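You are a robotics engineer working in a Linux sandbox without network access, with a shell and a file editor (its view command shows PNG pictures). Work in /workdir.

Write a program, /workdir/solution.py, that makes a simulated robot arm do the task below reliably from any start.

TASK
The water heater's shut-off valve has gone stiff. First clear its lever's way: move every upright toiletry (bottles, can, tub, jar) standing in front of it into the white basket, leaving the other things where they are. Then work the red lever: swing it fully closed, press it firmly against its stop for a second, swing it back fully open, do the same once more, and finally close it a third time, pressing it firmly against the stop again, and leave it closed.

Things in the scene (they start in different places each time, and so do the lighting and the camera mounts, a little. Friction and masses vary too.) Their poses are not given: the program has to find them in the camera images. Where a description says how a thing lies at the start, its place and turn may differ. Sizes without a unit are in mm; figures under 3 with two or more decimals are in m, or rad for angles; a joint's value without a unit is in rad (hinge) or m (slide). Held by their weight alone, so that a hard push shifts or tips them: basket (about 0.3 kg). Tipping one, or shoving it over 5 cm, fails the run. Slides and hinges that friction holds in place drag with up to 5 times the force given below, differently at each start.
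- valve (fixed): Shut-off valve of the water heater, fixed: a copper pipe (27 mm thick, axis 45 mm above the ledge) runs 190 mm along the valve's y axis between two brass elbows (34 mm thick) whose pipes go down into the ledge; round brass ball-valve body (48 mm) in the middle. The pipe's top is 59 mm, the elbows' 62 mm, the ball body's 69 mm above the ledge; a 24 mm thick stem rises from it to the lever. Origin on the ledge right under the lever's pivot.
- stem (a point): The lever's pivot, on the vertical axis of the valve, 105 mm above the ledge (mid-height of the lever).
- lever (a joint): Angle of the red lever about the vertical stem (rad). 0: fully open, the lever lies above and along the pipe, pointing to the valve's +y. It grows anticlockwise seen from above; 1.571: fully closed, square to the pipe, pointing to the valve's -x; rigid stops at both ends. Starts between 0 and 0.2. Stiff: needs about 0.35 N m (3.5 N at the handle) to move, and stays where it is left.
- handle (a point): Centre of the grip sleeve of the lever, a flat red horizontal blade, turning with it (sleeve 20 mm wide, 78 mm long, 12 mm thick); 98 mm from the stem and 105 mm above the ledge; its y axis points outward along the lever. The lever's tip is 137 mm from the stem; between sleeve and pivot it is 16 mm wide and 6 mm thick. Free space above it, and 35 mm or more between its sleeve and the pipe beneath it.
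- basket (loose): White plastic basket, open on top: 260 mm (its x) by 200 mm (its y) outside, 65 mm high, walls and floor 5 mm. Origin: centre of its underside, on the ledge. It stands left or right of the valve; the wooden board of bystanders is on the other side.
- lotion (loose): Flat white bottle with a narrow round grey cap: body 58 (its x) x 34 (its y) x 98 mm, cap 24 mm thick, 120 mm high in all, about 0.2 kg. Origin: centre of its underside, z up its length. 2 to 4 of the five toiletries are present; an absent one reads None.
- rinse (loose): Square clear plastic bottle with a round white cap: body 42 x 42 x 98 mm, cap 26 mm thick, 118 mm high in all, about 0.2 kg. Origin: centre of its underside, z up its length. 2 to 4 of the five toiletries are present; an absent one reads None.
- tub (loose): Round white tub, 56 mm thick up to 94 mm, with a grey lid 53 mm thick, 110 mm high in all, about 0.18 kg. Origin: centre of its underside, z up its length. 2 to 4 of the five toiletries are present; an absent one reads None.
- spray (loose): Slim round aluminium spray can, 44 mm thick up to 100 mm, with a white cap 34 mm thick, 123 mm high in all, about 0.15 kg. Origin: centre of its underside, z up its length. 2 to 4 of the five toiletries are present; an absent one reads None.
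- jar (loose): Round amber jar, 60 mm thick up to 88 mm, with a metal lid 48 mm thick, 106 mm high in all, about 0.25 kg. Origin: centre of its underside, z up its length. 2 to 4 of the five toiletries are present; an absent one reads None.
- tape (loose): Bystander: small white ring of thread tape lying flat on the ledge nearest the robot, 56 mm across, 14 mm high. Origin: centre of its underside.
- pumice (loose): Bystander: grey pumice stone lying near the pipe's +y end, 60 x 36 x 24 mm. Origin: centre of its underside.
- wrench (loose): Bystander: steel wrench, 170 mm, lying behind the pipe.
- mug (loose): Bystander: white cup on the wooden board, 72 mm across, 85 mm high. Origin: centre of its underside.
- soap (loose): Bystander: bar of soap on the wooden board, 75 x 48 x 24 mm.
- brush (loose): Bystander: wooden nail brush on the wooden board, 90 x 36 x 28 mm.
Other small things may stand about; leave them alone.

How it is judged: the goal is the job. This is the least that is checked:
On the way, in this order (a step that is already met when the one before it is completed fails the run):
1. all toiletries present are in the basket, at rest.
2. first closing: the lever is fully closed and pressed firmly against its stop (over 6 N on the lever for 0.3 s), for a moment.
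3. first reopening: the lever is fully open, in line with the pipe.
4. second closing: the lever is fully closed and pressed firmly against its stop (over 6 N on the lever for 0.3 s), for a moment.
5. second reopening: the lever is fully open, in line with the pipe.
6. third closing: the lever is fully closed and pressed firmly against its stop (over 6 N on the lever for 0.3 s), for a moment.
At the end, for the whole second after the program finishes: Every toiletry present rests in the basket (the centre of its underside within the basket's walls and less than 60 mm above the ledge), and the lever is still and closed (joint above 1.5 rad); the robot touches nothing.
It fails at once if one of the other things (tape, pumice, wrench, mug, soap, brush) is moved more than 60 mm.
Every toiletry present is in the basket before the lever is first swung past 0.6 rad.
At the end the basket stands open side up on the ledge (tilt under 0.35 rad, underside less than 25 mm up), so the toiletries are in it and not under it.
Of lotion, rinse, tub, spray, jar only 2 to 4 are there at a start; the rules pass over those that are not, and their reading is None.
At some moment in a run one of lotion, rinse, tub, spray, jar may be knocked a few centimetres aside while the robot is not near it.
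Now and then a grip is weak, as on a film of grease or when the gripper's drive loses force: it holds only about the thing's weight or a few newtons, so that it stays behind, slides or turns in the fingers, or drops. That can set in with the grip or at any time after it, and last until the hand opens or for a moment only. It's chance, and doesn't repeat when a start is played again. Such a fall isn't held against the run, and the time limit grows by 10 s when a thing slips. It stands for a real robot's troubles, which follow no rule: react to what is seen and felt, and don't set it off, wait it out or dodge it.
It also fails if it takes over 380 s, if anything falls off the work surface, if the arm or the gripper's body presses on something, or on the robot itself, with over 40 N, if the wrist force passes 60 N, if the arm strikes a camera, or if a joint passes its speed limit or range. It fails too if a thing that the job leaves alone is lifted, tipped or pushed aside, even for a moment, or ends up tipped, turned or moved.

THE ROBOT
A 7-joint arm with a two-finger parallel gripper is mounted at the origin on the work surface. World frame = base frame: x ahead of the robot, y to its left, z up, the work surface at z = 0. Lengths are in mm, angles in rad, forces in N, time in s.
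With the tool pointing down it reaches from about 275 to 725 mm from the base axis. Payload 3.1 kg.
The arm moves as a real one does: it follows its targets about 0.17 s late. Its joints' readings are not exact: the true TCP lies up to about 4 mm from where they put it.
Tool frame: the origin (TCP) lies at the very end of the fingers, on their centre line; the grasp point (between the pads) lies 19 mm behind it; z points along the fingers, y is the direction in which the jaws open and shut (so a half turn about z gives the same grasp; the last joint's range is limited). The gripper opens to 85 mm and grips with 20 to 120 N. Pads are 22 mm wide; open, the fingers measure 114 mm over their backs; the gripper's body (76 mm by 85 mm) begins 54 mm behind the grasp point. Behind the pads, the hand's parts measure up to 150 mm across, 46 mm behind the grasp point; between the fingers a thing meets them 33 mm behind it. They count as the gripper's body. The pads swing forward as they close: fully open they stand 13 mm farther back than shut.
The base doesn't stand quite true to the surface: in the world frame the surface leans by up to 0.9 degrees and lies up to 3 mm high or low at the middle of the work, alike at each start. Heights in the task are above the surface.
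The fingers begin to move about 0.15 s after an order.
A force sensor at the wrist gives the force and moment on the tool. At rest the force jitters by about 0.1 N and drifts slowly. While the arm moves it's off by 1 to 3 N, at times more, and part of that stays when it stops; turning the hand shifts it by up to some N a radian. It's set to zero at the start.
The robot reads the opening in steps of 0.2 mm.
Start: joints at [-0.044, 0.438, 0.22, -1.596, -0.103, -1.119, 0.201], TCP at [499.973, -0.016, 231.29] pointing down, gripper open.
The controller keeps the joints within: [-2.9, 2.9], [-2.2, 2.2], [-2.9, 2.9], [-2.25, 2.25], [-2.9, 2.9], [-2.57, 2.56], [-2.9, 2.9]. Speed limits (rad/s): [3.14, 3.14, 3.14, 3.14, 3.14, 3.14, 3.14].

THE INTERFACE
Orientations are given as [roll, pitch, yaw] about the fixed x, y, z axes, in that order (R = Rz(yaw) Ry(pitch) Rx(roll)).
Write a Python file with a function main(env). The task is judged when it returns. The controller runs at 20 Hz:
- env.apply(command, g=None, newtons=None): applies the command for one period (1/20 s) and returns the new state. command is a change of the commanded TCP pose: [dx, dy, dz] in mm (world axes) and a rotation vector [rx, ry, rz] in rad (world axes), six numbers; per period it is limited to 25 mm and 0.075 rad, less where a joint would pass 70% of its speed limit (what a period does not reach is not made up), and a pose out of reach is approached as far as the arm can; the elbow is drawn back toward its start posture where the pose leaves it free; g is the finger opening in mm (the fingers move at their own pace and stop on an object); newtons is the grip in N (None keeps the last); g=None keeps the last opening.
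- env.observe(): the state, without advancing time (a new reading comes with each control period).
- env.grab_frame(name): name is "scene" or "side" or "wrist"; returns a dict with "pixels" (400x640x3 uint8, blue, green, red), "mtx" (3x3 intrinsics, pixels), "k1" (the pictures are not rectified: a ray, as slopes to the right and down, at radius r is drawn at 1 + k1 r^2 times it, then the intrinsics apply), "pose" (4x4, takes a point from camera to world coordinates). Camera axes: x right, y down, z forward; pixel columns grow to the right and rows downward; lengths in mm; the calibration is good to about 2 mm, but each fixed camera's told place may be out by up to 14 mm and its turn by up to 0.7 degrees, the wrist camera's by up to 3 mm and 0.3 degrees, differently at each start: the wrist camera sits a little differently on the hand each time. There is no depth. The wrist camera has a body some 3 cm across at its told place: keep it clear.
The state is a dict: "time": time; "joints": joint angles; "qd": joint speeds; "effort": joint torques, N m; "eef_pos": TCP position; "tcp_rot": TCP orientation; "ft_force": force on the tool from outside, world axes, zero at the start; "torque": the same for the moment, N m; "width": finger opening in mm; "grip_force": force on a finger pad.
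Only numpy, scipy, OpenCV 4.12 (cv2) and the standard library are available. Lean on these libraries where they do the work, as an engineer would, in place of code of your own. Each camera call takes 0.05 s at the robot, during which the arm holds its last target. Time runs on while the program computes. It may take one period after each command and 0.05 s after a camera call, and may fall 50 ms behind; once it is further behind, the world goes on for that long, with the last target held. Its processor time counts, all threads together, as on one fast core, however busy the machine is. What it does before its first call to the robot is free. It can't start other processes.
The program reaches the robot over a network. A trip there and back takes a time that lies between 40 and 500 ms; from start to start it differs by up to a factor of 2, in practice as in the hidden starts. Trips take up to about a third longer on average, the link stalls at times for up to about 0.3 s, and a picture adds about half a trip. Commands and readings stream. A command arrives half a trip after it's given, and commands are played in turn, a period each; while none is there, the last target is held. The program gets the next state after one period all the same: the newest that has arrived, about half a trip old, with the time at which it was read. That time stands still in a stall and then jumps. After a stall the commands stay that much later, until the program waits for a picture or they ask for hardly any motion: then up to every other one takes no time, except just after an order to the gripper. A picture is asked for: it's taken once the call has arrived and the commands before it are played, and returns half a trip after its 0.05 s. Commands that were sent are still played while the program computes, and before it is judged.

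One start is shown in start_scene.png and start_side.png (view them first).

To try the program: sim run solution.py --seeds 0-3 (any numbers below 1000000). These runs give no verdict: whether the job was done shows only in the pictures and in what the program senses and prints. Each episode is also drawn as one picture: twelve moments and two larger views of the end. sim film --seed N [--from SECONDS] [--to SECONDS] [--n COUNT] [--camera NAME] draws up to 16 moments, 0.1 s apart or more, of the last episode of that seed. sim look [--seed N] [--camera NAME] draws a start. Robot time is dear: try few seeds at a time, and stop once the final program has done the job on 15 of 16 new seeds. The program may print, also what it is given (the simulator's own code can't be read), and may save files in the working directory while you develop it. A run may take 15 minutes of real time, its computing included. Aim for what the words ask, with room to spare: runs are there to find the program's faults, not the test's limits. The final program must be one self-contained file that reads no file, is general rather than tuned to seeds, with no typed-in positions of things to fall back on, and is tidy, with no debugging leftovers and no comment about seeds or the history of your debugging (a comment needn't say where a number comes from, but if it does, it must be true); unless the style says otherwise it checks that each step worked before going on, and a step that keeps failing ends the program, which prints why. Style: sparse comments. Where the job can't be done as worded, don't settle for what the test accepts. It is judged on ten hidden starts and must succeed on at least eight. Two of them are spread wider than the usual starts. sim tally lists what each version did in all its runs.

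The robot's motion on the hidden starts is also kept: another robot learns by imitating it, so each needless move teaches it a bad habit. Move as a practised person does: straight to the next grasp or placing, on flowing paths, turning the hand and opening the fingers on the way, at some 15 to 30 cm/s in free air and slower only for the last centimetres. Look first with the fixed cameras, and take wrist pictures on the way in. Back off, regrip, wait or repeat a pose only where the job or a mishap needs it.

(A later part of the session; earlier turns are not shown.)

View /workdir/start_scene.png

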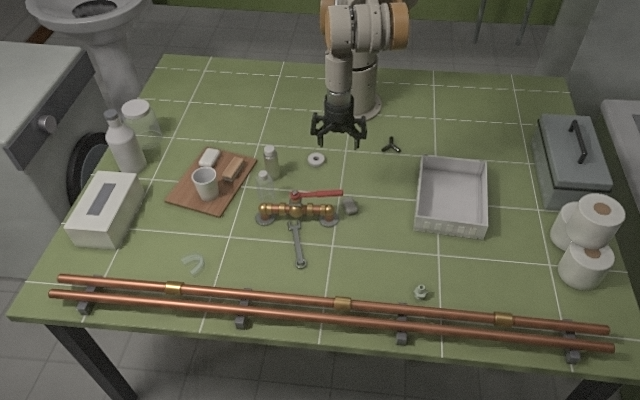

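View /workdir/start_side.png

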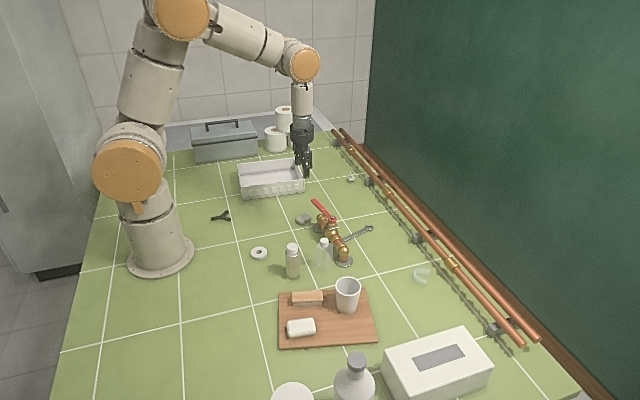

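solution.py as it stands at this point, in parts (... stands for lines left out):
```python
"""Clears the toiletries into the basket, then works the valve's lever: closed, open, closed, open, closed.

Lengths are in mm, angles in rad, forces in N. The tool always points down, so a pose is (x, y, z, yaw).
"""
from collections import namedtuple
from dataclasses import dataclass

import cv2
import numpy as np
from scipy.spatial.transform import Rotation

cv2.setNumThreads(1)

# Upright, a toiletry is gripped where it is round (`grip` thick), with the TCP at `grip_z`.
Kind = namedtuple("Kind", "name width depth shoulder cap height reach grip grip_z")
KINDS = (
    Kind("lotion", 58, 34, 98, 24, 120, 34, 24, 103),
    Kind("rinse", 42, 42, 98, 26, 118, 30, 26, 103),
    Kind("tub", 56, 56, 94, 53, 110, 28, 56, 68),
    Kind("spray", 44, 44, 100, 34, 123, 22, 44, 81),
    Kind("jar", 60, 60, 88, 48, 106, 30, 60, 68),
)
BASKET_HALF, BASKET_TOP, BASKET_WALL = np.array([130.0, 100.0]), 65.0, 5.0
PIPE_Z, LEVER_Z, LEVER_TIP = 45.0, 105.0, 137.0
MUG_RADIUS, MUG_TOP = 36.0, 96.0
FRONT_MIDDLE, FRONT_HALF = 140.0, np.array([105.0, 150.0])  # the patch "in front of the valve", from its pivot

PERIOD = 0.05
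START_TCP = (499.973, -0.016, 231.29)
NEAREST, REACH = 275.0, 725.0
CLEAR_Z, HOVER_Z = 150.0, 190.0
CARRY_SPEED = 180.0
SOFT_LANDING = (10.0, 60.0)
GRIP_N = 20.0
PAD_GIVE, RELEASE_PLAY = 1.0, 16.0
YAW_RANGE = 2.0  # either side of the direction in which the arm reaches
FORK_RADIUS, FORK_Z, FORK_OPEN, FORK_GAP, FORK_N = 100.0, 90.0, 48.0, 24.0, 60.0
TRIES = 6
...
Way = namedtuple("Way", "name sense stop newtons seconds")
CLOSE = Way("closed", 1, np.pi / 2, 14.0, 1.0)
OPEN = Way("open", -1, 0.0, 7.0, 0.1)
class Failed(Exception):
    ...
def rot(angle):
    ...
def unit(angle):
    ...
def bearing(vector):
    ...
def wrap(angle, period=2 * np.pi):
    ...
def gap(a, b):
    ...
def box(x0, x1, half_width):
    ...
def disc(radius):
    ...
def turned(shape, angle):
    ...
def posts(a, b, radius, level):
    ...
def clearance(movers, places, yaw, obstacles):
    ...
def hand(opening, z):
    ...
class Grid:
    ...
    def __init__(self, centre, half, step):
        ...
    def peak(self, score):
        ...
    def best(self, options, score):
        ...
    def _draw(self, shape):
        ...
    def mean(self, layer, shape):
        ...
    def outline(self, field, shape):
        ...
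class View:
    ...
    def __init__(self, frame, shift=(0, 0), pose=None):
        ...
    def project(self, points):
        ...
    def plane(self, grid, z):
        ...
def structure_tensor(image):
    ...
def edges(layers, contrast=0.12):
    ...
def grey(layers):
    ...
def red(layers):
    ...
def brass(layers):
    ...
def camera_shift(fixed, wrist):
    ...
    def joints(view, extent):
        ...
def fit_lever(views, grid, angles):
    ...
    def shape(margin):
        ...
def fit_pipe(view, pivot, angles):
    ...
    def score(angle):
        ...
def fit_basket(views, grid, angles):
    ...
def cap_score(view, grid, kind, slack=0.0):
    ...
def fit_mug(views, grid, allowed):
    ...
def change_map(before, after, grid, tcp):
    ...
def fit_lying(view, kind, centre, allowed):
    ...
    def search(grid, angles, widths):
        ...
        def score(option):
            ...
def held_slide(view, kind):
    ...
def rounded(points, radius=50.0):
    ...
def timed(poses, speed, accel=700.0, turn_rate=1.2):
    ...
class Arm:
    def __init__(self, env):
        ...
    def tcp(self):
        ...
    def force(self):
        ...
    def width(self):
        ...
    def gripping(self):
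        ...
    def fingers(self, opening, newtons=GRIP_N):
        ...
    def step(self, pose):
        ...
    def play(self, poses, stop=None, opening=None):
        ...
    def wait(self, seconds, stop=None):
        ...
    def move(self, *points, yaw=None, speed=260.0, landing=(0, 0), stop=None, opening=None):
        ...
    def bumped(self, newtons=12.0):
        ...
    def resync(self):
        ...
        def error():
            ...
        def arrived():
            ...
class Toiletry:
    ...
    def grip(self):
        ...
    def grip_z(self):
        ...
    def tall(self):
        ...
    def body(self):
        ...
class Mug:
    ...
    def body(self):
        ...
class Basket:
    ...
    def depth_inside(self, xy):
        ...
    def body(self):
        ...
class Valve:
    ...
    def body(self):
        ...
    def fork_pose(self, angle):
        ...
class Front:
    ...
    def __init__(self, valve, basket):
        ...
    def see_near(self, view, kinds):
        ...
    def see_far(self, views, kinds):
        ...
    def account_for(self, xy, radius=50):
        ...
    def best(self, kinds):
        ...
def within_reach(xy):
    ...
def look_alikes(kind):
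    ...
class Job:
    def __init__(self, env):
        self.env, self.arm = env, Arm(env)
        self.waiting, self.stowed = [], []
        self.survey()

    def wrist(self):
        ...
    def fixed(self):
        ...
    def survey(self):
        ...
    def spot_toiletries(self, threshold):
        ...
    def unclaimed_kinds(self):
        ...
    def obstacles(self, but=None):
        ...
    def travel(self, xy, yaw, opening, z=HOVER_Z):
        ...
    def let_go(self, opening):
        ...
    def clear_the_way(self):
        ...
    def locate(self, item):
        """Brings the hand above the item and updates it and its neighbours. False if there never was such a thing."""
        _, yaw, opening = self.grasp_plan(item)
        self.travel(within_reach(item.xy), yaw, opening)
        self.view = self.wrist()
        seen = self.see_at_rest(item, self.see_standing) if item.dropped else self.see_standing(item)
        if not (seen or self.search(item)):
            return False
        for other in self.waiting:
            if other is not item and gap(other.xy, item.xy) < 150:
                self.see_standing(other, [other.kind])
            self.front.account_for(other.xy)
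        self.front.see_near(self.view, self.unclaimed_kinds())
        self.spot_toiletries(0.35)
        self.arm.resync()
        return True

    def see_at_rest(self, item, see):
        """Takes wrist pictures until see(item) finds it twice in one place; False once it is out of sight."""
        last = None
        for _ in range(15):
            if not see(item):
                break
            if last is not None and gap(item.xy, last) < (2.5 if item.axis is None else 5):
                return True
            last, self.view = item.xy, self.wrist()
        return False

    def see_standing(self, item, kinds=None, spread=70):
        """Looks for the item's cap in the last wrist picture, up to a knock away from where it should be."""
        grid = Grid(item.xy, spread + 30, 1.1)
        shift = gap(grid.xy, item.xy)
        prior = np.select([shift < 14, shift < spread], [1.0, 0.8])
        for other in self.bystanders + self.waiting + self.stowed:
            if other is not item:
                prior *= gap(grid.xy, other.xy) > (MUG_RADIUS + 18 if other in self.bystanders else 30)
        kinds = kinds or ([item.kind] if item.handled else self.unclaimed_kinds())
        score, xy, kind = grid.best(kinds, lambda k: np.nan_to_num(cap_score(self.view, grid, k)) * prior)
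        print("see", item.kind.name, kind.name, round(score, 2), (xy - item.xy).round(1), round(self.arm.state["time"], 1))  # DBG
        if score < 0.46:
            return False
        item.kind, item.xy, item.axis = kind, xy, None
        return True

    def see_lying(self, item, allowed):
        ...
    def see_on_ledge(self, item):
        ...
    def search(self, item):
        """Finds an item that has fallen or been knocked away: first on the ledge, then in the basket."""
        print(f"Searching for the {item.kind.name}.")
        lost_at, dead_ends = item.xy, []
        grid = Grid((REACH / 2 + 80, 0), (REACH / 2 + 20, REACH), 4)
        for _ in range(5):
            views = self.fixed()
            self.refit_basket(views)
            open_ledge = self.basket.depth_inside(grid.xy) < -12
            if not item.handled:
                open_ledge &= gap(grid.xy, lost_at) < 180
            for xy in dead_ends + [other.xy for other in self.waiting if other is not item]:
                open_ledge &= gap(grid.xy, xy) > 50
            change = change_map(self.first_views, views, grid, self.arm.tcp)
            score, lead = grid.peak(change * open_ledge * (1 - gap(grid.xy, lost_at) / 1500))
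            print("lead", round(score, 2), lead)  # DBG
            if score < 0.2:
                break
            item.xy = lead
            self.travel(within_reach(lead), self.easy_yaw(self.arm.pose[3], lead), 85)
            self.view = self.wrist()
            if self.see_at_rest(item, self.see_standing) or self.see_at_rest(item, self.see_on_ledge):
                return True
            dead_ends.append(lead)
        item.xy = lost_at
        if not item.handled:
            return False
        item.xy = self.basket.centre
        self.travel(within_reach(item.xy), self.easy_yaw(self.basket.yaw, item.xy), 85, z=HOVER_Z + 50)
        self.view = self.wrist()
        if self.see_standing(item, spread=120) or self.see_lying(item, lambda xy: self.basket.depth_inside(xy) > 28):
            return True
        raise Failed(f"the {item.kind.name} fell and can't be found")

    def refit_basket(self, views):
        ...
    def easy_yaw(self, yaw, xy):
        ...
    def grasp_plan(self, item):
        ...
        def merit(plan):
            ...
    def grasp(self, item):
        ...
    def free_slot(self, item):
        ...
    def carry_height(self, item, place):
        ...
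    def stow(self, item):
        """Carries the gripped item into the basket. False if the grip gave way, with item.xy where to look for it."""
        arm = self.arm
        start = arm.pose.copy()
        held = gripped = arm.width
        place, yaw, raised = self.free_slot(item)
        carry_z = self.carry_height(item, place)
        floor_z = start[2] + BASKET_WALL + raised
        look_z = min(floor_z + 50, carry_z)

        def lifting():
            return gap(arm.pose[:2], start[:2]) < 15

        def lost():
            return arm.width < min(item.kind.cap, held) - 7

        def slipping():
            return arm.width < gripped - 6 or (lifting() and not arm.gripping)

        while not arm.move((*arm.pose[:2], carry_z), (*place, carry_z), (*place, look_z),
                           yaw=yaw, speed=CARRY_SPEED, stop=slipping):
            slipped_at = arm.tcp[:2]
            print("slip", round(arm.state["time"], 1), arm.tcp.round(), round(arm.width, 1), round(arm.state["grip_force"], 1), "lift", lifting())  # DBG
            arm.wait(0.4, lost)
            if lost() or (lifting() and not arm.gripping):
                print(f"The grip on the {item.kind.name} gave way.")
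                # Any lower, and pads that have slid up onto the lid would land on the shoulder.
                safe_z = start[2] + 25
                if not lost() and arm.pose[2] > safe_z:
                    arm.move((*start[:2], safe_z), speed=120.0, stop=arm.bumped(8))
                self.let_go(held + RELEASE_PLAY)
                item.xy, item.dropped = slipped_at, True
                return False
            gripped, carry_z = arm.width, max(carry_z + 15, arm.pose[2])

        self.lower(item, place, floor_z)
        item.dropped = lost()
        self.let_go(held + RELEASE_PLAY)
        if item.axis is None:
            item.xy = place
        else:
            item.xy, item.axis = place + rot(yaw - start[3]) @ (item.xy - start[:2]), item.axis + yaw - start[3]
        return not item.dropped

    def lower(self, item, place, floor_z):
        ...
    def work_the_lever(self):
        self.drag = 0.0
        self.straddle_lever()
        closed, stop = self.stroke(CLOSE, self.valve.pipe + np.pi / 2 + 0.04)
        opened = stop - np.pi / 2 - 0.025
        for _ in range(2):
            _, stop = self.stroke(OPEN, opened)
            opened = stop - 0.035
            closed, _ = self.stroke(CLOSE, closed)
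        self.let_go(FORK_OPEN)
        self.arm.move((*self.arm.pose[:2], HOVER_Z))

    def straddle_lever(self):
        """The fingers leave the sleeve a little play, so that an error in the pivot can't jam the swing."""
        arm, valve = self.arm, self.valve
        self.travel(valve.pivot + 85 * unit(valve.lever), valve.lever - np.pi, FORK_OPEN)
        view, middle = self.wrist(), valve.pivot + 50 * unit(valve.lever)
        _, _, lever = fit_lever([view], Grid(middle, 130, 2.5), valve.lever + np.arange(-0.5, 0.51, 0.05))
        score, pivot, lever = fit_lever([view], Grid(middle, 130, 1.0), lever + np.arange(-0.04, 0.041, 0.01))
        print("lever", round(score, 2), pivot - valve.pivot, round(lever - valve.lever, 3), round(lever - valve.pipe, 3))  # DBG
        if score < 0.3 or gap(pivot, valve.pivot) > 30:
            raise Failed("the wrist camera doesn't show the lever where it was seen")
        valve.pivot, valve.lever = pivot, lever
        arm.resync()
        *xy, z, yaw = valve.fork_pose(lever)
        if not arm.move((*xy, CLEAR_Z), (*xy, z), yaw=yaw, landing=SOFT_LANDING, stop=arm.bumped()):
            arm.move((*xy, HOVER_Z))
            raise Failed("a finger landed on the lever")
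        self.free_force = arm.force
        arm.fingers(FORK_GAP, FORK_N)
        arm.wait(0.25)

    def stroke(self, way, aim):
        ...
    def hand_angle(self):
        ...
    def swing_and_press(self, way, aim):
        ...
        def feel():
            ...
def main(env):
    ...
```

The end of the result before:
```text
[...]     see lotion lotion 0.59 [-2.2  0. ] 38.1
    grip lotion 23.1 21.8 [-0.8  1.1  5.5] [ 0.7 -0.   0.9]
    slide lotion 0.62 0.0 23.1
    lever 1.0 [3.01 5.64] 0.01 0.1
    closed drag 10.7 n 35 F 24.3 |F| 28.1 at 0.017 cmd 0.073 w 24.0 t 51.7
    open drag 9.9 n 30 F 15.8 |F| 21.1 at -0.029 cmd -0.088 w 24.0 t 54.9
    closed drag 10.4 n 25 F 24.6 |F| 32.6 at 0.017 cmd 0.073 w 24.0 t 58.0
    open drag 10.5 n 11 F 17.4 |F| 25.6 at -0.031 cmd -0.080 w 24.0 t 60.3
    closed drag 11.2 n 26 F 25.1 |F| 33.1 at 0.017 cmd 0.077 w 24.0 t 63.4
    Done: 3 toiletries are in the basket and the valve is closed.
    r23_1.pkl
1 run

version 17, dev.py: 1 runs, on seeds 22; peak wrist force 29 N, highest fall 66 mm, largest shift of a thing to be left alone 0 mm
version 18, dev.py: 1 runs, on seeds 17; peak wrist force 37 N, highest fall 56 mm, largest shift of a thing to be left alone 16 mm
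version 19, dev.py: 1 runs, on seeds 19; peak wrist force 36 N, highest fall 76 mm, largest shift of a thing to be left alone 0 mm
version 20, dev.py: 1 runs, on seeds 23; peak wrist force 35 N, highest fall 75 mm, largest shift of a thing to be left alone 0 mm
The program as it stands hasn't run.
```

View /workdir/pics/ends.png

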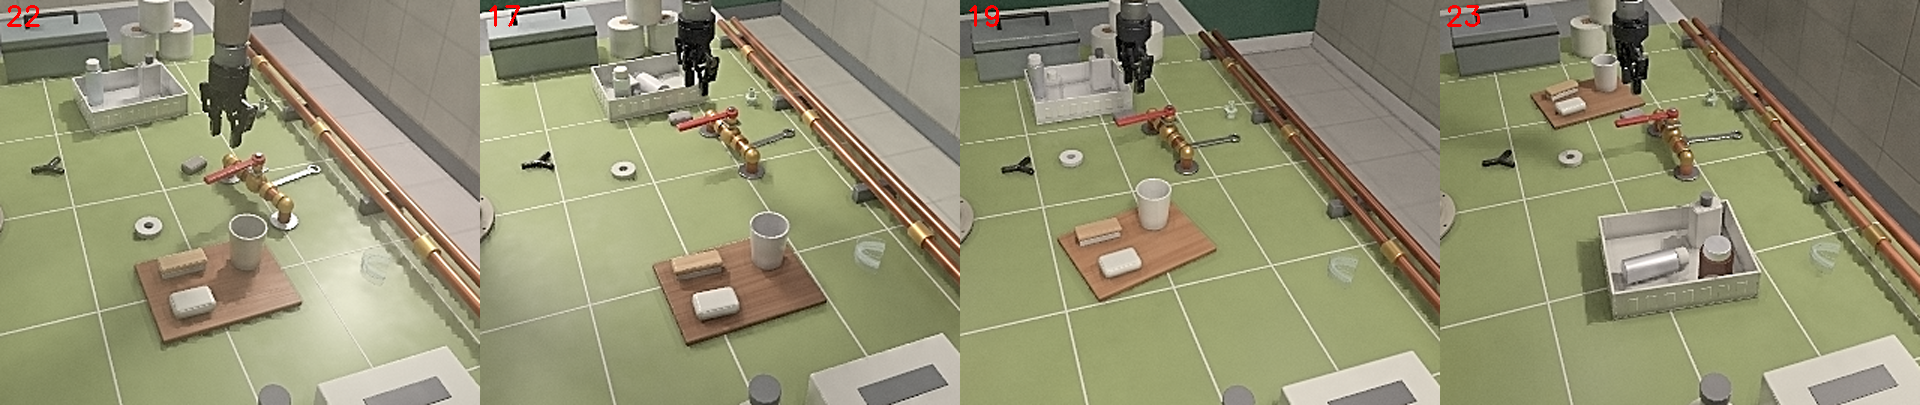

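```bash
cd /workdir; python3 - <<'E'
s=open('solution.py').read()
def rep(a,b):
    global s
    assert s.count(a)==1,a
    s=s.replace(a,b)
def between(a,b,new):
    global s
    i=s.index(a); j=s.index(b,i); s=s[:i]+new+s[j:]
between('# Upright, a toiletry','BASKET_HALF,','''# Upright, a toiletry is gripped where it is round (`grip` thick), with the TCP at `grip_z`.
# `match` is the least cap score that counts as a sighting from close by.
Kind = namedtuple("Kind", "name width depth shoulder cap height reach grip grip_z match")
KINDS = (
    Kind("lotion", 58, 34, 98, 24, 120, 34, 24, 103, 0.40),
    Kind("rinse", 42, 42, 98, 26, 118, 30, 26, 103, 0.50),
    Kind("tub", 56, 56, 94, 53, 110, 28, 56, 68, 0.45),
    Kind("spray", 44, 44, 100, 34, 123, 22, 44, 81, 0.45),
    Kind("jar", 60, 60, 88, 48, 106, 30, 60, 68, 0.45),
)
''')
between('''        _, yaw, opening = self.grasp_plan(item)
        self.travel(within''','        self.front.see_near(self.view, self.unclaimed','''        self.look_from_above(item)
        if not (self.find_standing(item) or self.search(item)):
            return False
        for other in self.waiting:
            if other is not item and gap(other.xy, item.xy) < 150:
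                self.see_standing(other, margin=0.15)
            self.front.account_for(other.xy)
''')
rep('''    def see_at_rest(''','''    def look_from_above(self, item):
        _, yaw, opening = self.grasp_plan(item)
        self.travel(within_reach(item.xy), yaw, opening)
        self.view = self.wrist()

    def find_standing(self, item):
        """A cap seen off to one side must show again from straight above, which low things that mimic it don't."""
        expected = item.xy
        seen = self.see_at_rest(item, self.see_standing) if item.dropped else self.see_standing(item)
        if seen and gap(item.xy, expected) > 20:
            self.look_from_above(item)
            seen = self.see_standing(item, spread=7)
        if not seen:
            item.xy = expected
        return seen

    def see_at_rest(''')
rep("def see_standing(self, item, kinds=None, spread=70):","def see_standing(self, item, spread=70, margin=0.0):")
rep("grid = Grid(item.xy, spread + 30, 1.1)","grid = Grid(item.xy, spread + 35, 1.1)")
rep("np.select([shift < 14, shift < spread], [1.0, 0.8])","np.where(shift < 14, 1.0, 0.85) * (shift < spread)")
rep("kinds = kinds or ([item.kind] if item.handled else self.unclaimed_kinds())","kinds = [item.kind] if item.handled else self.unclaimed_kinds()")
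rep("if score < 0.46:","if score < kind.match + margin:")
rep('''            item.xy = lead
            self.travel(within_reach(lead), self.easy_yaw(self.arm.pose[3], lead), 85)
            self.view = self.wrist()
            if self.see_at_rest(item, self.see_standing) or''','''            item.xy, item.axis, item.dropped = lead, None, True
            self.look_from_above(item)
            if self.find_standing(item) or''')
rep('''        item.xy = lost_at
        if not item.handled:''','''        if not item.handled:''')
rep("        self.drag = 0.0\n","")
rep("        self.waiting, self.stowed = [], []\n","        self.waiting, self.stowed = [], []\n        self.drag = 12.0  # of the lever, until a swing has measured it\n")
rep("np.arange(-0.5, 0.51, 0.05)","np.arange(-0.6, 0.61, 0.05)")
rep('''        def slipping():
''','''        def slipping():
            trail.append(arm.tcp[:2])
''')
rep("        held = gripped = arm.width\n","        held = gripped = arm.width\n        trail = deque(maxlen=5)  # the fingers report a loss a few periods after it\n")
rep("            slipped_at = arm.tcp[:2]\n","")
rep("item.xy, item.dropped = slipped_at, True","item.xy, item.dropped = trail[0], True")
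rep("from collections import namedtuple","from collections import deque, namedtuple")
open('solution.py','w').write(s)
E
cp solution.py debug_version.py; grep -v '# DBG' debug_version.py > solution.py; python3 -c "import solution"; awk 'length>120{print FILENAME": "FNR}' solution.py; sed -n '1,45p;330,$p' solution.py
```

```text
solution.py: 166
solution.py: 299
solution.py: 312
solution.py: 320
"""Clears the toiletries into the basket, then works the valve's lever: closed, open, closed, open, closed.

Lengths are in mm, angles in rad, forces in N. The tool always points down, so a pose is (x, y, z, yaw).
"""
from collections import deque, namedtuple
from dataclasses import dataclass

import cv2
import numpy as np
from scipy.spatial.transform import Rotation

cv2.setNumThreads(1)

# Upright, a toiletry is gripped where it is round (`grip` thick), with the TCP at `grip_z`.
# `match` is the least cap score that counts as a sighting from close by.
Kind = namedtuple("Kind", "name width depth shoulder cap height reach grip grip_z match")
KINDS = (
    Kind("lotion", 58, 34, 98, 24, 120, 34, 24, 103, 0.40),
    Kind("rinse", 42, 42, 98, 26, 118, 30, 26, 103, 0.50),
    Kind("tub", 56, 56, 94, 53, 110, 28, 56, 68, 0.45),
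    Kind("spray", 44, 44, 100, 34, 123, 22, 44, 81, 0.45),
    Kind("jar", 60, 60, 88, 48, 106, 30, 60, 68, 0.45),
)
BASKET_HALF, BASKET_TOP, BASKET_WALL = np.array([130.0, 100.0]), 65.0, 5.0
PIPE_Z, LEVER_Z, LEVER_TIP = 45.0, 105.0, 137.0
MUG_RADIUS, MUG_TOP = 36.0, 96.0
FRONT_MIDDLE, FRONT_HALF = 140.0, np.array([105.0, 150.0])  # the patch "in front of the valve", from its pivot

PERIOD = 0.05
START_TCP = (499.973, -0.016, 231.29)
NEAREST, REACH = 275.0, 725.0
CLEAR_Z, HOVER_Z = 150.0, 190.0
CARRY_SPEED = 180.0
SOFT_LANDING = (10.0, 60.0)
GRIP_N = 20.0
PAD_GIVE, RELEASE_PLAY = 1.0, 16.0
YAW_RANGE = 2.0  # either side of the direction in which the arm reaches
FORK_RADIUS, FORK_Z, FORK_OPEN, FORK_GAP, FORK_N = 100.0, 90.0, 48.0, 24.0, 60.0
TRIES = 6

# A stroke ends by pushing `newtons` harder than the lever's drag for `seconds`.
Way = namedtuple("Way", "name sense stop newtons seconds")
CLOSE = Way("closed", 1, np.pi / 2, 14.0, 1.0)
OPEN = Way("open", -1, 0.0, 7.0, 0.1)

    for point in points[1:]:
        if gap(point, corners[-1]) > 0.5:
            corners.append(point)
    curve, t = [points[0]], np.linspace(0, 1, 40)[:, None]
    for i in range(1, len(corners) - 1):
        a, b, c = corners[i - 1:i + 2]
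        p = b + (a - b) * min(radius / gap(a, b), 0.9 if i == 1 else 0.5)
        q = b + (c - b) * min(radius / gap(c, b), 0.9 if i == len(corners) - 2 else 0.5)
        curve.append((1 - t) ** 2 * p + 2 * t * (1 - t) * b + t ** 2 * q)
    curve = np.vstack(curve + [points[-1]])
    along = np.r_[0, np.cumsum(gap(curve[1:], curve[:-1]))]
    s = np.linspace(0, along[-1], int(along[-1]) + 40)
    return np.column_stack([np.interp(s, along, c) for c in curve.T])


def timed(poses, speed, accel=700.0, turn_rate=1.2):
    """The poses of a path resampled to one a period, from rest to rest, within the speed given for each."""
    arm = 60.0
    scaled = poses * [1, 1, 1, arm]
    ds = np.maximum(gap(scaled[1:], scaled[:-1]), 1e-6)
    s = np.r_[0, np.cumsum(ds)]
    heading = np.gradient(scaled, s, axis=0)
    bend = np.linalg.norm(np.gradient(heading, s, axis=0), axis=1)
    v2 = np.minimum(speed, turn_rate * arm / (np.abs(heading[:, 3]) + 1e-6)) ** 2
    v2 = np.minimum(v2, 1.3 * accel / (bend + 1e-6))
    v2[[0, -1]] = 0
    ramp = 2 * accel * s
    rising = np.minimum.accumulate(v2 - ramp) + ramp
    falling = np.minimum.accumulate((v2 + ramp)[::-1])[::-1] - ramp
    v = np.sqrt(np.minimum(rising, falling).clip(0))
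    t = np.r_[0, np.cumsum(2 * ds / (v[1:] + v[:-1] + 1e-3))]
    ticks = np.linspace(0, t[-1], int(t[-1] / PERIOD) + 2)[1:]
    return np.column_stack([np.interp(ticks, t, c) for c in poses.T])


class Arm:
    def __init__(self, env):
        self.env, self.state = env, env.observe()
        self.pose = np.array([*START_TCP, 0.0])
        self.order = (None, None)

    @property
    def tcp(self):
        return np.array(self.state["eef_pos"])

    @property
    def force(self):
        return np.array(self.state["ft_force"])

    @property
    def width(self):
        return self.state["width"]

    @property
    def gripping(self):
        return self.state["grip_force"] > 0.5 * GRIP_N

    def fingers(self, opening, newtons=GRIP_N):
        """The order goes out with the next step."""
        self.order = (min(float(opening), 85.0), newtons)

    def step(self, pose):
        dx, dy, dz, dyaw = pose - self.pose
        self.state = self.env.apply([dx, dy, dz, 0, 0, dyaw], *self.order)
        self.pose, self.order = np.array(pose), (None, None)

    def play(self, poses, stop=None, opening=None):
        """False if stop() broke the motion off. The fingers go to `opening` once they are above everything."""
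        for pose in poses:
            if opening and pose[2] > CLEAR_Z:
                self.fingers(opening)
                opening = None
            self.step(pose)
            if stop and stop():
                return False
        return True

    def wait(self, seconds, stop=None):
        return self.play([self.pose] * round(seconds / PERIOD), stop)

    def move(self, *points, yaw=None, speed=260.0, landing=(0, 0), stop=None, opening=None):
        """Flow through the points, turning on the way. `landing` is the length and speed of a slow last stretch."""
        path = rounded([self.pose[:3], *np.array(points, float)])
        left = np.linspace(gap(path[1:], path[:-1]).sum(), 0, len(path))
        u = np.clip((left[0] - left) / max(left[0] - landing[0] - 30, left[0] / 2, 1e-3), 0, 1)
        turn = 0 if yaw is None else yaw - self.pose[3]
        poses = np.column_stack([path, self.pose[3] + turn * u * u * (3 - 2 * u)])
        return self.play(timed(poses, np.where(left < landing[0], landing[1], speed)), stop, opening)

    def bumped(self, newtons=12.0):
        """A stop test for a force that wasn't there before."""
        before = self.force
        return lambda: gap(self.force, before) > newtons

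    def resync(self):
        """Takes over the measured pose if the arm has come to rest short of the commanded one."""
        def error():
            return np.append(self.tcp - self.pose[:3], wrap(self.state["tcp_rot"][2] - self.pose[3]))

        def arrived():
            return gap(error() * [1, 1, 1, 100], 0) < 8

        self.state = self.env.observe()
        if not arrived() and self.wait(1.0, arrived):
            self.pose = self.pose + error()


# ---------------------------------------------------------------- the things

@dataclass(eq=False)
class Toiletry:
    kind: Kind
    xy: np.ndarray
    axis: float = None  # direction from base to cap while it lies; None while it stands
    across: float = None  # its width as it lies
    tries: int = 0
    dropped: bool = False
    handled: bool = False  # once gripped, it is known to be real and its kind is sure

    @property
    def grip(self):
        return self.kind.grip if self.axis is None else self.across

    @property
    def grip_z(self):
        return self.kind.grip_z if self.axis is None else max(9.0, self.tall - 44)

    @property
    def tall(self):
        return self.kind.height if self.axis is None else self.kind.width + self.kind.depth - self.across

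    def body(self):
        k = self.kind
        if self.axis is None:
            return np.array([(*self.xy, k.reach, k.shoulder), (*self.xy, k.cap / 2, k.height)])
        inset = self.across / 2 - 6
        ends = np.outer(np.array([inset, k.height - inset]) - k.shoulder / 2, unit(self.axis))
        return posts(*(self.xy + ends), self.across / 2 + 1, self.tall)


@dataclass(eq=False)
class Mug:
    xy: np.ndarray

    def body(self):
        return np.array([(*self.xy, MUG_RADIUS + 5, MUG_TOP)])


@dataclass
class Basket:
    centre: np.ndarray
    yaw: float

    def depth_inside(self, xy):
        """How far the points lie inside the walls' outer faces; negative outside."""
        return (BASKET_HALF - np.abs((xy - self.centre) @ rot(self.yaw))).min(axis=-1)

    def body(self):
        half = BASKET_HALF - BASKET_WALL / 2
        corners = box(-half[0], half[0], half[1]) @ rot(self.yaw).T + self.centre
        return np.vstack([posts(corners[i - 1], corners[i], 3, BASKET_TOP) for i in range(4)])


@dataclass
class Valve:
    pivot: np.ndarray
    pipe: float  # direction of the open lever
    lever: float

    def body(self):
        return np.vstack([posts(self.pivot - 95 * unit(self.pipe), self.pivot + 95 * unit(self.pipe), 20, 66),
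                          posts(self.pivot, self.pivot + (LEVER_TIP - 8) * unit(self.lever), 12, LEVER_Z + 6),
                          (*self.pivot, 24, LEVER_Z + 15)])

    def fork_pose(self, angle):
        return np.array([*(self.pivot + FORK_RADIUS * unit(angle)), FORK_Z, angle - np.pi])


class Front:
    """The patch of ledge in front of the valve, with what the cameras have shown of caps standing on it."""

    def __init__(self, valve, basket):
        ahead = valve.pipe + np.pi / 2
        middle = valve.pivot + FRONT_MIDDLE * unit(ahead)
        self.grid = Grid(middle, np.abs(rot(ahead)) @ FRONT_HALF + 15, 1.5)
        self.open = (np.abs((self.grid.xy - middle) @ rot(ahead)) < FRONT_HALF).all(axis=-1)
        self.open &= basket.depth_inside(self.grid.xy) < -15
        self.near, self.far = dict.fromkeys(KINDS, 0.4), {}

    def see_near(self, view, kinds):
        for kind in kinds:
            score = cap_score(view, self.grid, kind)
            self.near[kind] = np.where(np.isnan(score), self.near[kind], score)

    def see_far(self, views, kinds):
        for kind in kinds:
            scores = [cap_score(view, self.grid, kind, slack=4.5) for view in views]
            self.far[kind] = np.nan_to_num(scores, nan=0.12).prod(axis=0)

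    def account_for(self, xy, radius=50):
        self.open &= gap(self.grid.xy, xy) > radius

    def best(self, kinds):
        """(score, place, kind) of the likeliest new cap. Low things that mimic one don't line up across the cameras."""
        return self.grid.best(kinds, lambda k: (self.near[k] ** 2 * self.far[k]) ** 0.25 * self.open)


def within_reach(xy):
    return unit(bearing(xy)) * np.clip(gap(xy, 0), NEAREST, REACH)


def look_alikes(kind):
    """The kinds that are gripped the same way; only the measured grip tells them apart for sure."""
    return [k for k in KINDS if k.grip_z == kind.grip_z]


# ---------------------------------------------------------------- the job

class Job:
    def __init__(self, env):
        self.env, self.arm = env, Arm(env)
        self.waiting, self.stowed = [], []
        self.drag = 12.0  # of the lever, until a swing has measured it
        self.survey()

    def wrist(self):
        return View(self.env.grab_frame("wrist"))

    def fixed(self):
        return [View(self.env.grab_frame(name), shift) for name, shift in self.shifts.items()]

    def survey(self):
        frames = {name: self.env.grab_frame(name) for name in ("scene", "side")}
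        frame = self.env.grab_frame("wrist")
        self.view = wrist = View(frame)
        self.shifts = {name: camera_shift(View(f), wrist) for name, f in frames.items()}
        self.first_views = views = [View(f, self.shifts[name]) for name, f in frames.items()]

        state, tool = self.env.observe(), np.eye(4)
        tool[:3, :3] = Rotation.from_euler("xyz", state["tcp_rot"]).as_matrix()
        tool[:3, 3] = state["eef_pos"]
        self.camera_on_hand = np.diag([1, -1, -1, 1]) @ np.linalg.inv(tool) @ frame["pose"]

        work_area = Grid((0.75 * REACH, 0), (0.4 * REACH, 0.55 * REACH), 4)
        _, pivot, lever = fit_lever(views, work_area, np.pi / 2 + np.arange(-0.9, 1.1, 0.08))
        score, pivot, lever = fit_lever(views, Grid(pivot, 165, 2), lever + np.arange(-0.08, 0.09, 0.02))
        if score < 0.08:
            raise Failed("the red lever is not in sight")
        self.valve = Valve(pivot, fit_pipe(views[0], pivot, lever + np.arange(-0.3, 0.1, 0.01)), lever)

        _, centre, yaw = fit_basket(views, Grid(pivot - [100, 0], (380, 700), 7), np.arange(-1.57, 1.57, 0.08))
        score, centre, yaw = fit_basket(views, Grid(centre, 190, 2), yaw + np.arange(-0.08, 0.09, 0.02))
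        if score < 1.1:
            raise Failed("the basket is not in sight")
        self.basket = Basket(centre, yaw)

        grid = Grid(pivot - [100, 0], (260, 620), 3)
        away_from_basket = np.sign((pivot - centre) @ unit(self.valve.pipe)) * unit(self.valve.pipe)
        score, mug = fit_mug(views, grid, (grid.xy - pivot) @ away_from_basket > 130)
        self.bystanders = [Mug(mug)] if score > 0.82 else []

        self.front = Front(self.valve, self.basket)
        for thing in self.bystanders:
            self.front.account_for(thing.xy, MUG_RADIUS + 25)
        self.front.see_near(wrist, KINDS)
        self.front.see_far(views, KINDS)
        self.spot_toiletries(0.31)

    def spot_toiletries(self, threshold):
        while len(self.waiting) + len(self.stowed) < len(KINDS):
            score, xy, kind = self.front.best(self.unclaimed_kinds())
            if score < threshold:
                break
            self.waiting.append(Toiletry(kind, xy))
            self.front.account_for(xy)

    def unclaimed_kinds(self):
        claimed = [item.kind for item in self.waiting + self.stowed if item.handled]
        return [kind for kind in KINDS if kind not in claimed]

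    def obstacles(self, but=None):
        things = [self.valve, self.basket, *self.bystanders, *self.waiting, *self.stowed]
        return np.vstack([thing.body() for thing in things if thing is not but])

    def travel(self, xy, yaw, opening, z=HOVER_Z):
        """Up out from between things, then across to above the place."""
        here = self.arm.pose
        rise = [(*here[:2], z)] if here[2] < CLEAR_Z else []
        if not self.arm.move(*rise, (*xy, z), yaw=yaw, opening=opening, stop=self.arm.bumped(30)):
            raise Failed("the hand ran into something on its way")

    def let_go(self, opening):
        self.arm.fingers(opening)
        self.arm.wait(0.25)

    # ------------------------------------------------------------ toiletries

    def clear_the_way(self):
        while self.waiting:
            item = max(self.waiting, key=lambda t: (t.tries > 0, self.basket.depth_inside(t.xy)))
            item.tries += 1
            if item.tries > TRIES:
                raise Failed(f"the {item.kind.name} is still outside the basket after {TRIES} tries")
            if not self.locate(item):
                self.waiting.remove(item)
            elif self.basket.depth_inside(item.xy) > 15 or (self.grasp(item) and self.stow(item)):
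                self.waiting.remove(item)
                self.stowed.append(item)
            if not self.waiting:
                self.front.see_far(self.fixed(), self.unclaimed_kinds())
                self.spot_toiletries(0.28)
        if len(self.stowed) < 2:
            raise Failed(f"{len(self.stowed)} toiletries found, where there should be two or more")

    def locate(self, item):
        """Brings the hand above the item and updates it and its neighbours. False if there never was such a thing."""
< truncated lines 366-405 >
...in=0.0):
        """Looks for the item's cap in the last wrist picture, up to a knock away from where it should be."""
        grid = Grid(item.xy, spread + 35, 1.1)
        shift = gap(grid.xy, item.xy)
        prior = np.where(shift < 14, 1.0, 0.85) * (shift < spread)
        for other in self.bystanders + self.waiting + self.stowed:
            if other is not item:
                prior *= gap(grid.xy, other.xy) > (MUG_RADIUS + 18 if other in self.bystanders else 30)
        kinds = [item.kind] if item.handled else self.unclaimed_kinds()
        score, xy, kind = grid.best(kinds, lambda k: np.nan_to_num(cap_score(self.view, grid, k)) * prior)
        if score < kind.match + margin:
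            return False
        item.kind, item.xy, item.axis = kind, xy, None
        return True

    def see_lying(self, item, allowed):
        kinds = [item.kind] if item.handled else look_alikes(item.kind)
        fits = {kind: fit_lying(self.view, kind, item.xy, allowed) for kind in kinds}
        kind = max(fits, key=lambda k: fits[k][0])
        if fits[kind][0] < 0.38:
            return False
        item.kind, (_, item.xy, item.axis, item.across) = kind, fits[kind]
        return True

    def see_on_ledge(self, item):
        return self.see_lying(item, lambda xy: (gap(xy, item.xy) < 85) & (self.basket.depth_inside(xy) < 0))

    def search(self, item):
        """Finds an item that has fallen or been knocked away: first on the ledge, then in the basket."""
        print(f"Searching for the {item.kind.name}.")
        lost_at, dead_ends = item.xy, []
        grid = Grid((REACH / 2 + 80, 0), (REACH / 2 + 20, REACH), 4)
        for _ in range(5):
            views = self.fixed()
            self.refit_basket(views)
            open_ledge = self.basket.depth_inside(grid.xy) < -12
            if not item.handled:
                open_ledge &= gap(grid.xy, lost_at) < 180
            for xy in dead_ends + [other.xy for other in self.waiting if other is not item]:
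                open_ledge &= gap(grid.xy, xy) > 50
            change = change_map(self.first_views, views, grid, self.arm.tcp)
            score, lead = grid.peak(change * open_ledge * (1 - gap(grid.xy, lost_at) / 1500))
            if score < 0.2:
                break
            item.xy, item.axis, item.dropped = lead, None, True
            self.look_from_above(item)
            if self.find_standing(item) or self.see_at_rest(item, self.see_on_ledge):
                return True
            dead_ends.append(lead)
        if not item.handled:
            return False
        item.xy = self.basket.centre
        self.travel(within_reach(item.xy), self.easy_yaw(self.basket.yaw, item.xy), 85, z=HOVER_Z + 50)
        self.view = self.wrist()
        if self.see_standing(item, spread=120) or self.see_lying(item, lambda xy: self.basket.depth_inside(xy) > 28):
            return True
        raise Failed(f"the {item.kind.name} fell and can't be found")

    def refit_basket(self, views):
        angles = self.basket.yaw + np.arange(-0.12, 0.121, 0.02)
        _, centre, yaw = fit_basket(views, Grid(self.basket.centre, 190, 2), angles)
        if gap(centre, self.basket.centre) < 50:
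            self.basket = Basket(centre, yaw)

    def easy_yaw(self, yaw, xy):
        """Of the two yaws that give this grasp, the one nearer the present, as far as the last joint allows."""
        yaw = self.arm.pose[3] + wrap(yaw - self.arm.pose[3], np.pi)
        return yaw if abs(yaw - bearing(xy)) < YAW_RANGE else bearing(xy) + wrap(yaw - bearing(xy), np.pi)

    def grasp_plan(self, item):
        """(place, yaw, opening) that leave room for the fingers and need little turning."""
        obstacles, now = self.obstacles(but=item), self.arm.pose[3]
        if item.axis is None:
            opening = max(k.grip for k in look_alikes(item.kind)) + 22
            yaws = now + np.arange(-40, 41) * 0.1
            plans = [(item.xy, yaw, opening) for yaw in yaws if abs(yaw - bearing(item.xy)) < YAW_RANGE]
        else:
            yaw = self.easy_yaw(item.axis, item.xy)
            plans = [(item.xy + along * unit(item.axis), yaw, min(item.across + play, 85))
                     for along in (0, 14, -14, 28, -28) for play in (24, 14)]

        def merit(plan):
            xy, yaw, opening = plan
            room = min(clearance(hand(opening, item.grip_z), xy, yaw, obstacles)[0], 14)
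            if item.axis is None:
                return room - 4 * abs(yaw - now) - 2 * abs(wrap(yaw - self.basket.yaw, np.pi))
            tips = [xy + side * (opening / 2 + 7) * unit(yaw + np.pi / 2) for side in (1, -1)]
            bare = min(np.clip(self.view.plane(Grid(tip, 9, 3), 10)[0][..., 0], 0, 0.7).mean() for tip in tips)
            return room + 25 * bare + 0.2 * opening - 0.1 * gap(xy, item.xy)

        return max(plans, key=merit)

    def grasp(self, item):
        arm = self.arm
        xy, yaw, opening = self.grasp_plan(item)
        if gap(within_reach(xy), xy) > 45:
            raise Failed(f"the {item.kind.name} is out of reach")
        if clearance(hand(opening, item.grip_z), xy, yaw, self.obstacles(but=item))[0] < -10:
            raise Failed(f"there is no room for the fingers beside the {item.kind.name}")
        arm.fingers(opening)
        standing = item.axis is None
        above = [(*xy, item.tall + 35)] if standing else [(*xy, CLEAR_Z), (*xy, BASKET_TOP + 15)]
        landing = SOFT_LANDING if standing else (BASKET_TOP + 15 - item.grip_z, 20.0)
        if not arm.move(*above, (*xy, item.grip_z), yaw=yaw, landing=landing, stop=arm.bumped(12 if standing else 6)):
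            arm.move((*xy, arm.tcp[2] + 3))
            if arm.pose[2] > item.grip_z + (8 if standing else 40):
                return False
        arm.fingers(0)
        arm.wait(1.5, lambda: arm.gripping or arm.width < item.grip - 14)
        arm.wait(PERIOD)
        if standing and not item.handled:
            item.kind = min(look_alikes(item.kind), key=lambda k: abs(k.grip - PAD_GIVE - arm.width))
        if abs(item.grip - arm.width) > (5 if standing else 9):
            self.let_go(opening)
            return False
        item.handled = True
        return True

    def free_slot(self, item):
        """(place, yaw, extra height) for the hand: clear of walls and other things, far side first, in easy reach."""
        arm, basket = self.arm, self.basket
        local = Grid((0, 0), BASKET_HALF - 37, 7).xy.reshape(-1, 2)
        places = local @ rot(basket.yaw).T + basket.centre
        load = item.body()
        load[:, :2] = (load[:, :2] - (item.xy if item.axis is None else arm.pose[:2])) @ rot(arm.pose[3])
        load[:, 3] = 0
        obstacles = np.vstack([thing.body() for thing in (basket, *self.stowed)])
        siting = (0.02 * gap(places, item.xy) + 0.03 * np.abs(local).sum(axis=1)
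                  - np.interp(gap(places, 0), [REACH - 35, REACH, REACH + 200], [0, 8, 200]))
        yaws = [arm.pose[3], *(basket.yaw + np.arange(-4, 5) * np.pi / 4)]
        options = []
        for raised in (0,) if item.axis is None else (0, 30, 60):
            movers = np.vstack([load, hand(item.grip + RELEASE_PLAY, item.grip_z + BASKET_WALL + raised)])
            for yaw in (y for y in yaws if abs(y - bearing(basket.centre)) < YAW_RANGE):
                room = clearance(movers, places, yaw, obstacles)
                merit = np.minimum(room, 15) + siting - 2 * abs(yaw - arm.pose[3]) - 0.15 * raised
                best = merit.argmax()
                options.append((merit[best], room[best], places[best], yaw, raised))
        _, room, *slot = max(options, key=lambda option: option[0])
        if room < -3:
            raise Failed(f"there is no room for the {item.kind.name} in the basket")
        return slot

    def carry_height(self, item, place):
        """The TCP height at which the load passes over everything on its way, with some room to slide."""
        obstacles = self.obstacles(but=item)
        track = np.linspace(self.arm.pose[:2], place, 40)[:, None]
        reach = item.kind.reach + 12 if item.axis is None else 100
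        passed = gap(track, obstacles[:, :2]).min(axis=0) < obstacles[:, 2] + reach
        return item.grip_z + obstacles[passed, 3].max(initial=BASKET_TOP) + 30

    def stow(self, item):
        """Carries the gripped item into the basket. False if the grip gave way, with item.xy where to look for it."""
        arm = self.arm
        start = arm.pose.copy()
        held = gripped = arm.width
        trail = deque(maxlen=5)  # the fingers report a loss a few periods after it
        place, yaw, raised = self.free_slot(item)
        carry_z = self.carry_height(item, place)
        floor_z = start[2] + BASKET_WALL + raised
        look_z = min(floor_z + 50, carry_z)

        def lifting():
            return gap(arm.pose[:2], start[:2]) < 15

        def lost():
            return arm.width < min(item.kind.cap, held) - 7

        def slipping():
            trail.append(arm.tcp[:2])
            return arm.width < gripped - 6 or (lifting() and not arm.gripping)

        while not arm.move((*arm.pose[:2], carry_z), (*place, carry_z), (*place, look_z),
                           yaw=yaw, speed=CARRY_SPEED, stop=slipping):
            arm.wait(0.4, lost)
            if lost() or (lifting() and not arm.gripping):
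                print(f"The grip on the {item.kind.name} gave way.")
                # Any lower, and pads that have slid up onto the lid would land on the shoulder.
                safe_z = start[2] + 25
                if not lost() and arm.pose[2] > safe_z:
                    arm.move((*start[:2], safe_z), speed=120.0, stop=arm.bumped(8))
                self.let_go(held + RELEASE_PLAY)
                item.xy, item.dropped = trail[0], True
                return False
            gripped, carry_z = arm.width, max(carry_z + 15, arm.pose[2])

        self.lower(item, place, floor_z)
        item.dropped = lost()
        self.let_go(held + RELEASE_PLAY)
        if item.axis is None:
            item.xy = place
        else:
            item.xy, item.axis = place + rot(yaw - start[3]) @ (item.xy - start[:2]), item.axis + yaw - start[3]
        return not item.dropped

    def lower(self, item, place, floor_z):
        """Stops just short of the floor, because the arm is too stiff and too late to land on it softly."""
        arm = self.arm
        score = slide = 0
        if item.axis is None:
            score, slide = held_slide(View(self.env.grab_frame("wrist"), pose=self.camera_on_hand), item.kind)
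        arm.resync()
        if score > 0.35:
            arm.move((*place, floor_z + 5 + max(slide - 2, 0)), landing=SOFT_LANDING, stop=arm.bumped())
        elif not arm.move((*place, floor_z + 5), speed=12.0, stop=arm.bumped(4)):
            arm.move((*place, arm.tcp[2] + 1))
        arm.wait(0.1)

    # ------------------------------------------------------------ lever

    def work_the_lever(self):
        self.straddle_lever()
        closed, stop = self.stroke(CLOSE, self.valve.pipe + np.pi / 2 + 0.04)
        opened = stop - np.pi / 2 - 0.025
        for _ in range(2):
            _, stop = self.stroke(OPEN, opened)
            opened = stop - 0.035
            closed, _ = self.stroke(CLOSE, closed)
        self.let_go(FORK_OPEN)
        self.arm.move((*self.arm.pose[:2], HOVER_Z))

    def straddle_lever(self):
        """The fingers leave the sleeve a little play, so that an error in the pivot can't jam the swing."""
        arm, valve = self.arm, self.valve
        self.travel(valve.pivot + 85 * unit(valve.lever), valve.lever - np.pi, FORK_OPEN)
        view, middle = self.wrist(), valve.pivot + 50 * unit(valve.lever)
        _, _, lever = fit_lever([view], Grid(middle, 130, 2.5), valve.lever + np.arange(-0.6, 0.61, 0.05))
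        score, pivot, lever = fit_lever([view], Grid(middle, 130, 1.0), lever + np.arange(-0.04, 0.041, 0.01))
        if score < 0.3 or gap(pivot, valve.pivot) > 30:
            raise Failed("the wrist camera doesn't show the lever where it was seen")
        valve.pivot, valve.lever = pivot, lever
        arm.resync()
        *xy, z, yaw = valve.fork_pose(lever)
        if not arm.move((*xy, CLEAR_Z), (*xy, z), yaw=yaw, landing=SOFT_LANDING, stop=arm.bumped()):
            arm.move((*xy, HOVER_Z))
            raise Failed("a finger landed on the lever")
        self.free_force = arm.force
        arm.fingers(FORK_GAP, FORK_N)
        arm.wait(0.25)

    def stroke(self, way, aim):
        """(commanded angle, measured angle) of the hand once it has pushed the lever against a stop."""
        for _ in range(3):
            angles = self.swing_and_press(way, aim)
            if angles:
                return angles
            print(f"The lever wasn't felt at its {way.name} stop; taking hold of it again.")
            self.valve.lever = self.hand_angle()
            self.let_go(max(self.arm.width + 10, FORK_OPEN))
            self.arm.wait(0.5)
            self.straddle_lever()
        raise Failed(f"the lever can't be pressed against its {way.name} stop")

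    def hand_angle(self):
        return self.valve.pipe + wrap(bearing(self.arm.tcp[:2] - self.valve.pivot) - self.valve.pipe)

    def swing_and_press(self, way, aim):
        arm, valve = self.arm, self.valve
        angles, pushes, widths = [], [], []

        def feel():
            """Notes the hand's angle and its push along the swing. True if something is amiss."""
            angles.append(self.hand_angle())
            force = arm.force - self.free_force
            pushes.append(-way.sense * force[:2] @ unit(angles[-1] + np.pi / 2))
            widths.append(arm.width)
            return arm.width > min(widths) + 8 or np.linalg.norm(force) > 50

        arc = np.array([valve.fork_pose(a) for a in np.linspace(arm.pose[3] + np.pi, aim, 120)])
        if not arm.play(timed(arc, 150.0, accel=500.0), feel):
            return None
        swinging = np.array(pushes[1:])[way.sense * np.diff(angles) > 0.02]
        if len(swinging) > 3:
            self.drag = np.median(swinging[-10:])

        stop, firm = valve.pipe + way.stop, 0
        for tick in range(200):
            if tick > 5:
                aim += way.sense * 0.0035 * np.clip((self.drag + way.newtons - pushes[-1]) / way.newtons, -1, 1)
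            arm.step(valve.fork_pose(aim))
            if feel() or way.sense * (angles[-1] - stop) > 0.2:
                return None
            stalled = np.ptp(angles[-4:]) < 0.004
            firm = firm + 1 if stalled and pushes[-1] > self.drag + 0.65 * way.newtons else 0
            if firm * PERIOD >= way.seconds:
                return (aim, angles[-1]) if abs(angles[-1] - stop) < 0.13 else None
        return None


def main(env):
    try:
        job = Job(env)
        job.clear_the_way()
        job.work_the_lever()
        print(f"Done: {len(job.stowed)} toiletries are in the basket and the valve is closed.")
    except Failed as why:
        print("Stopped:", why)
```

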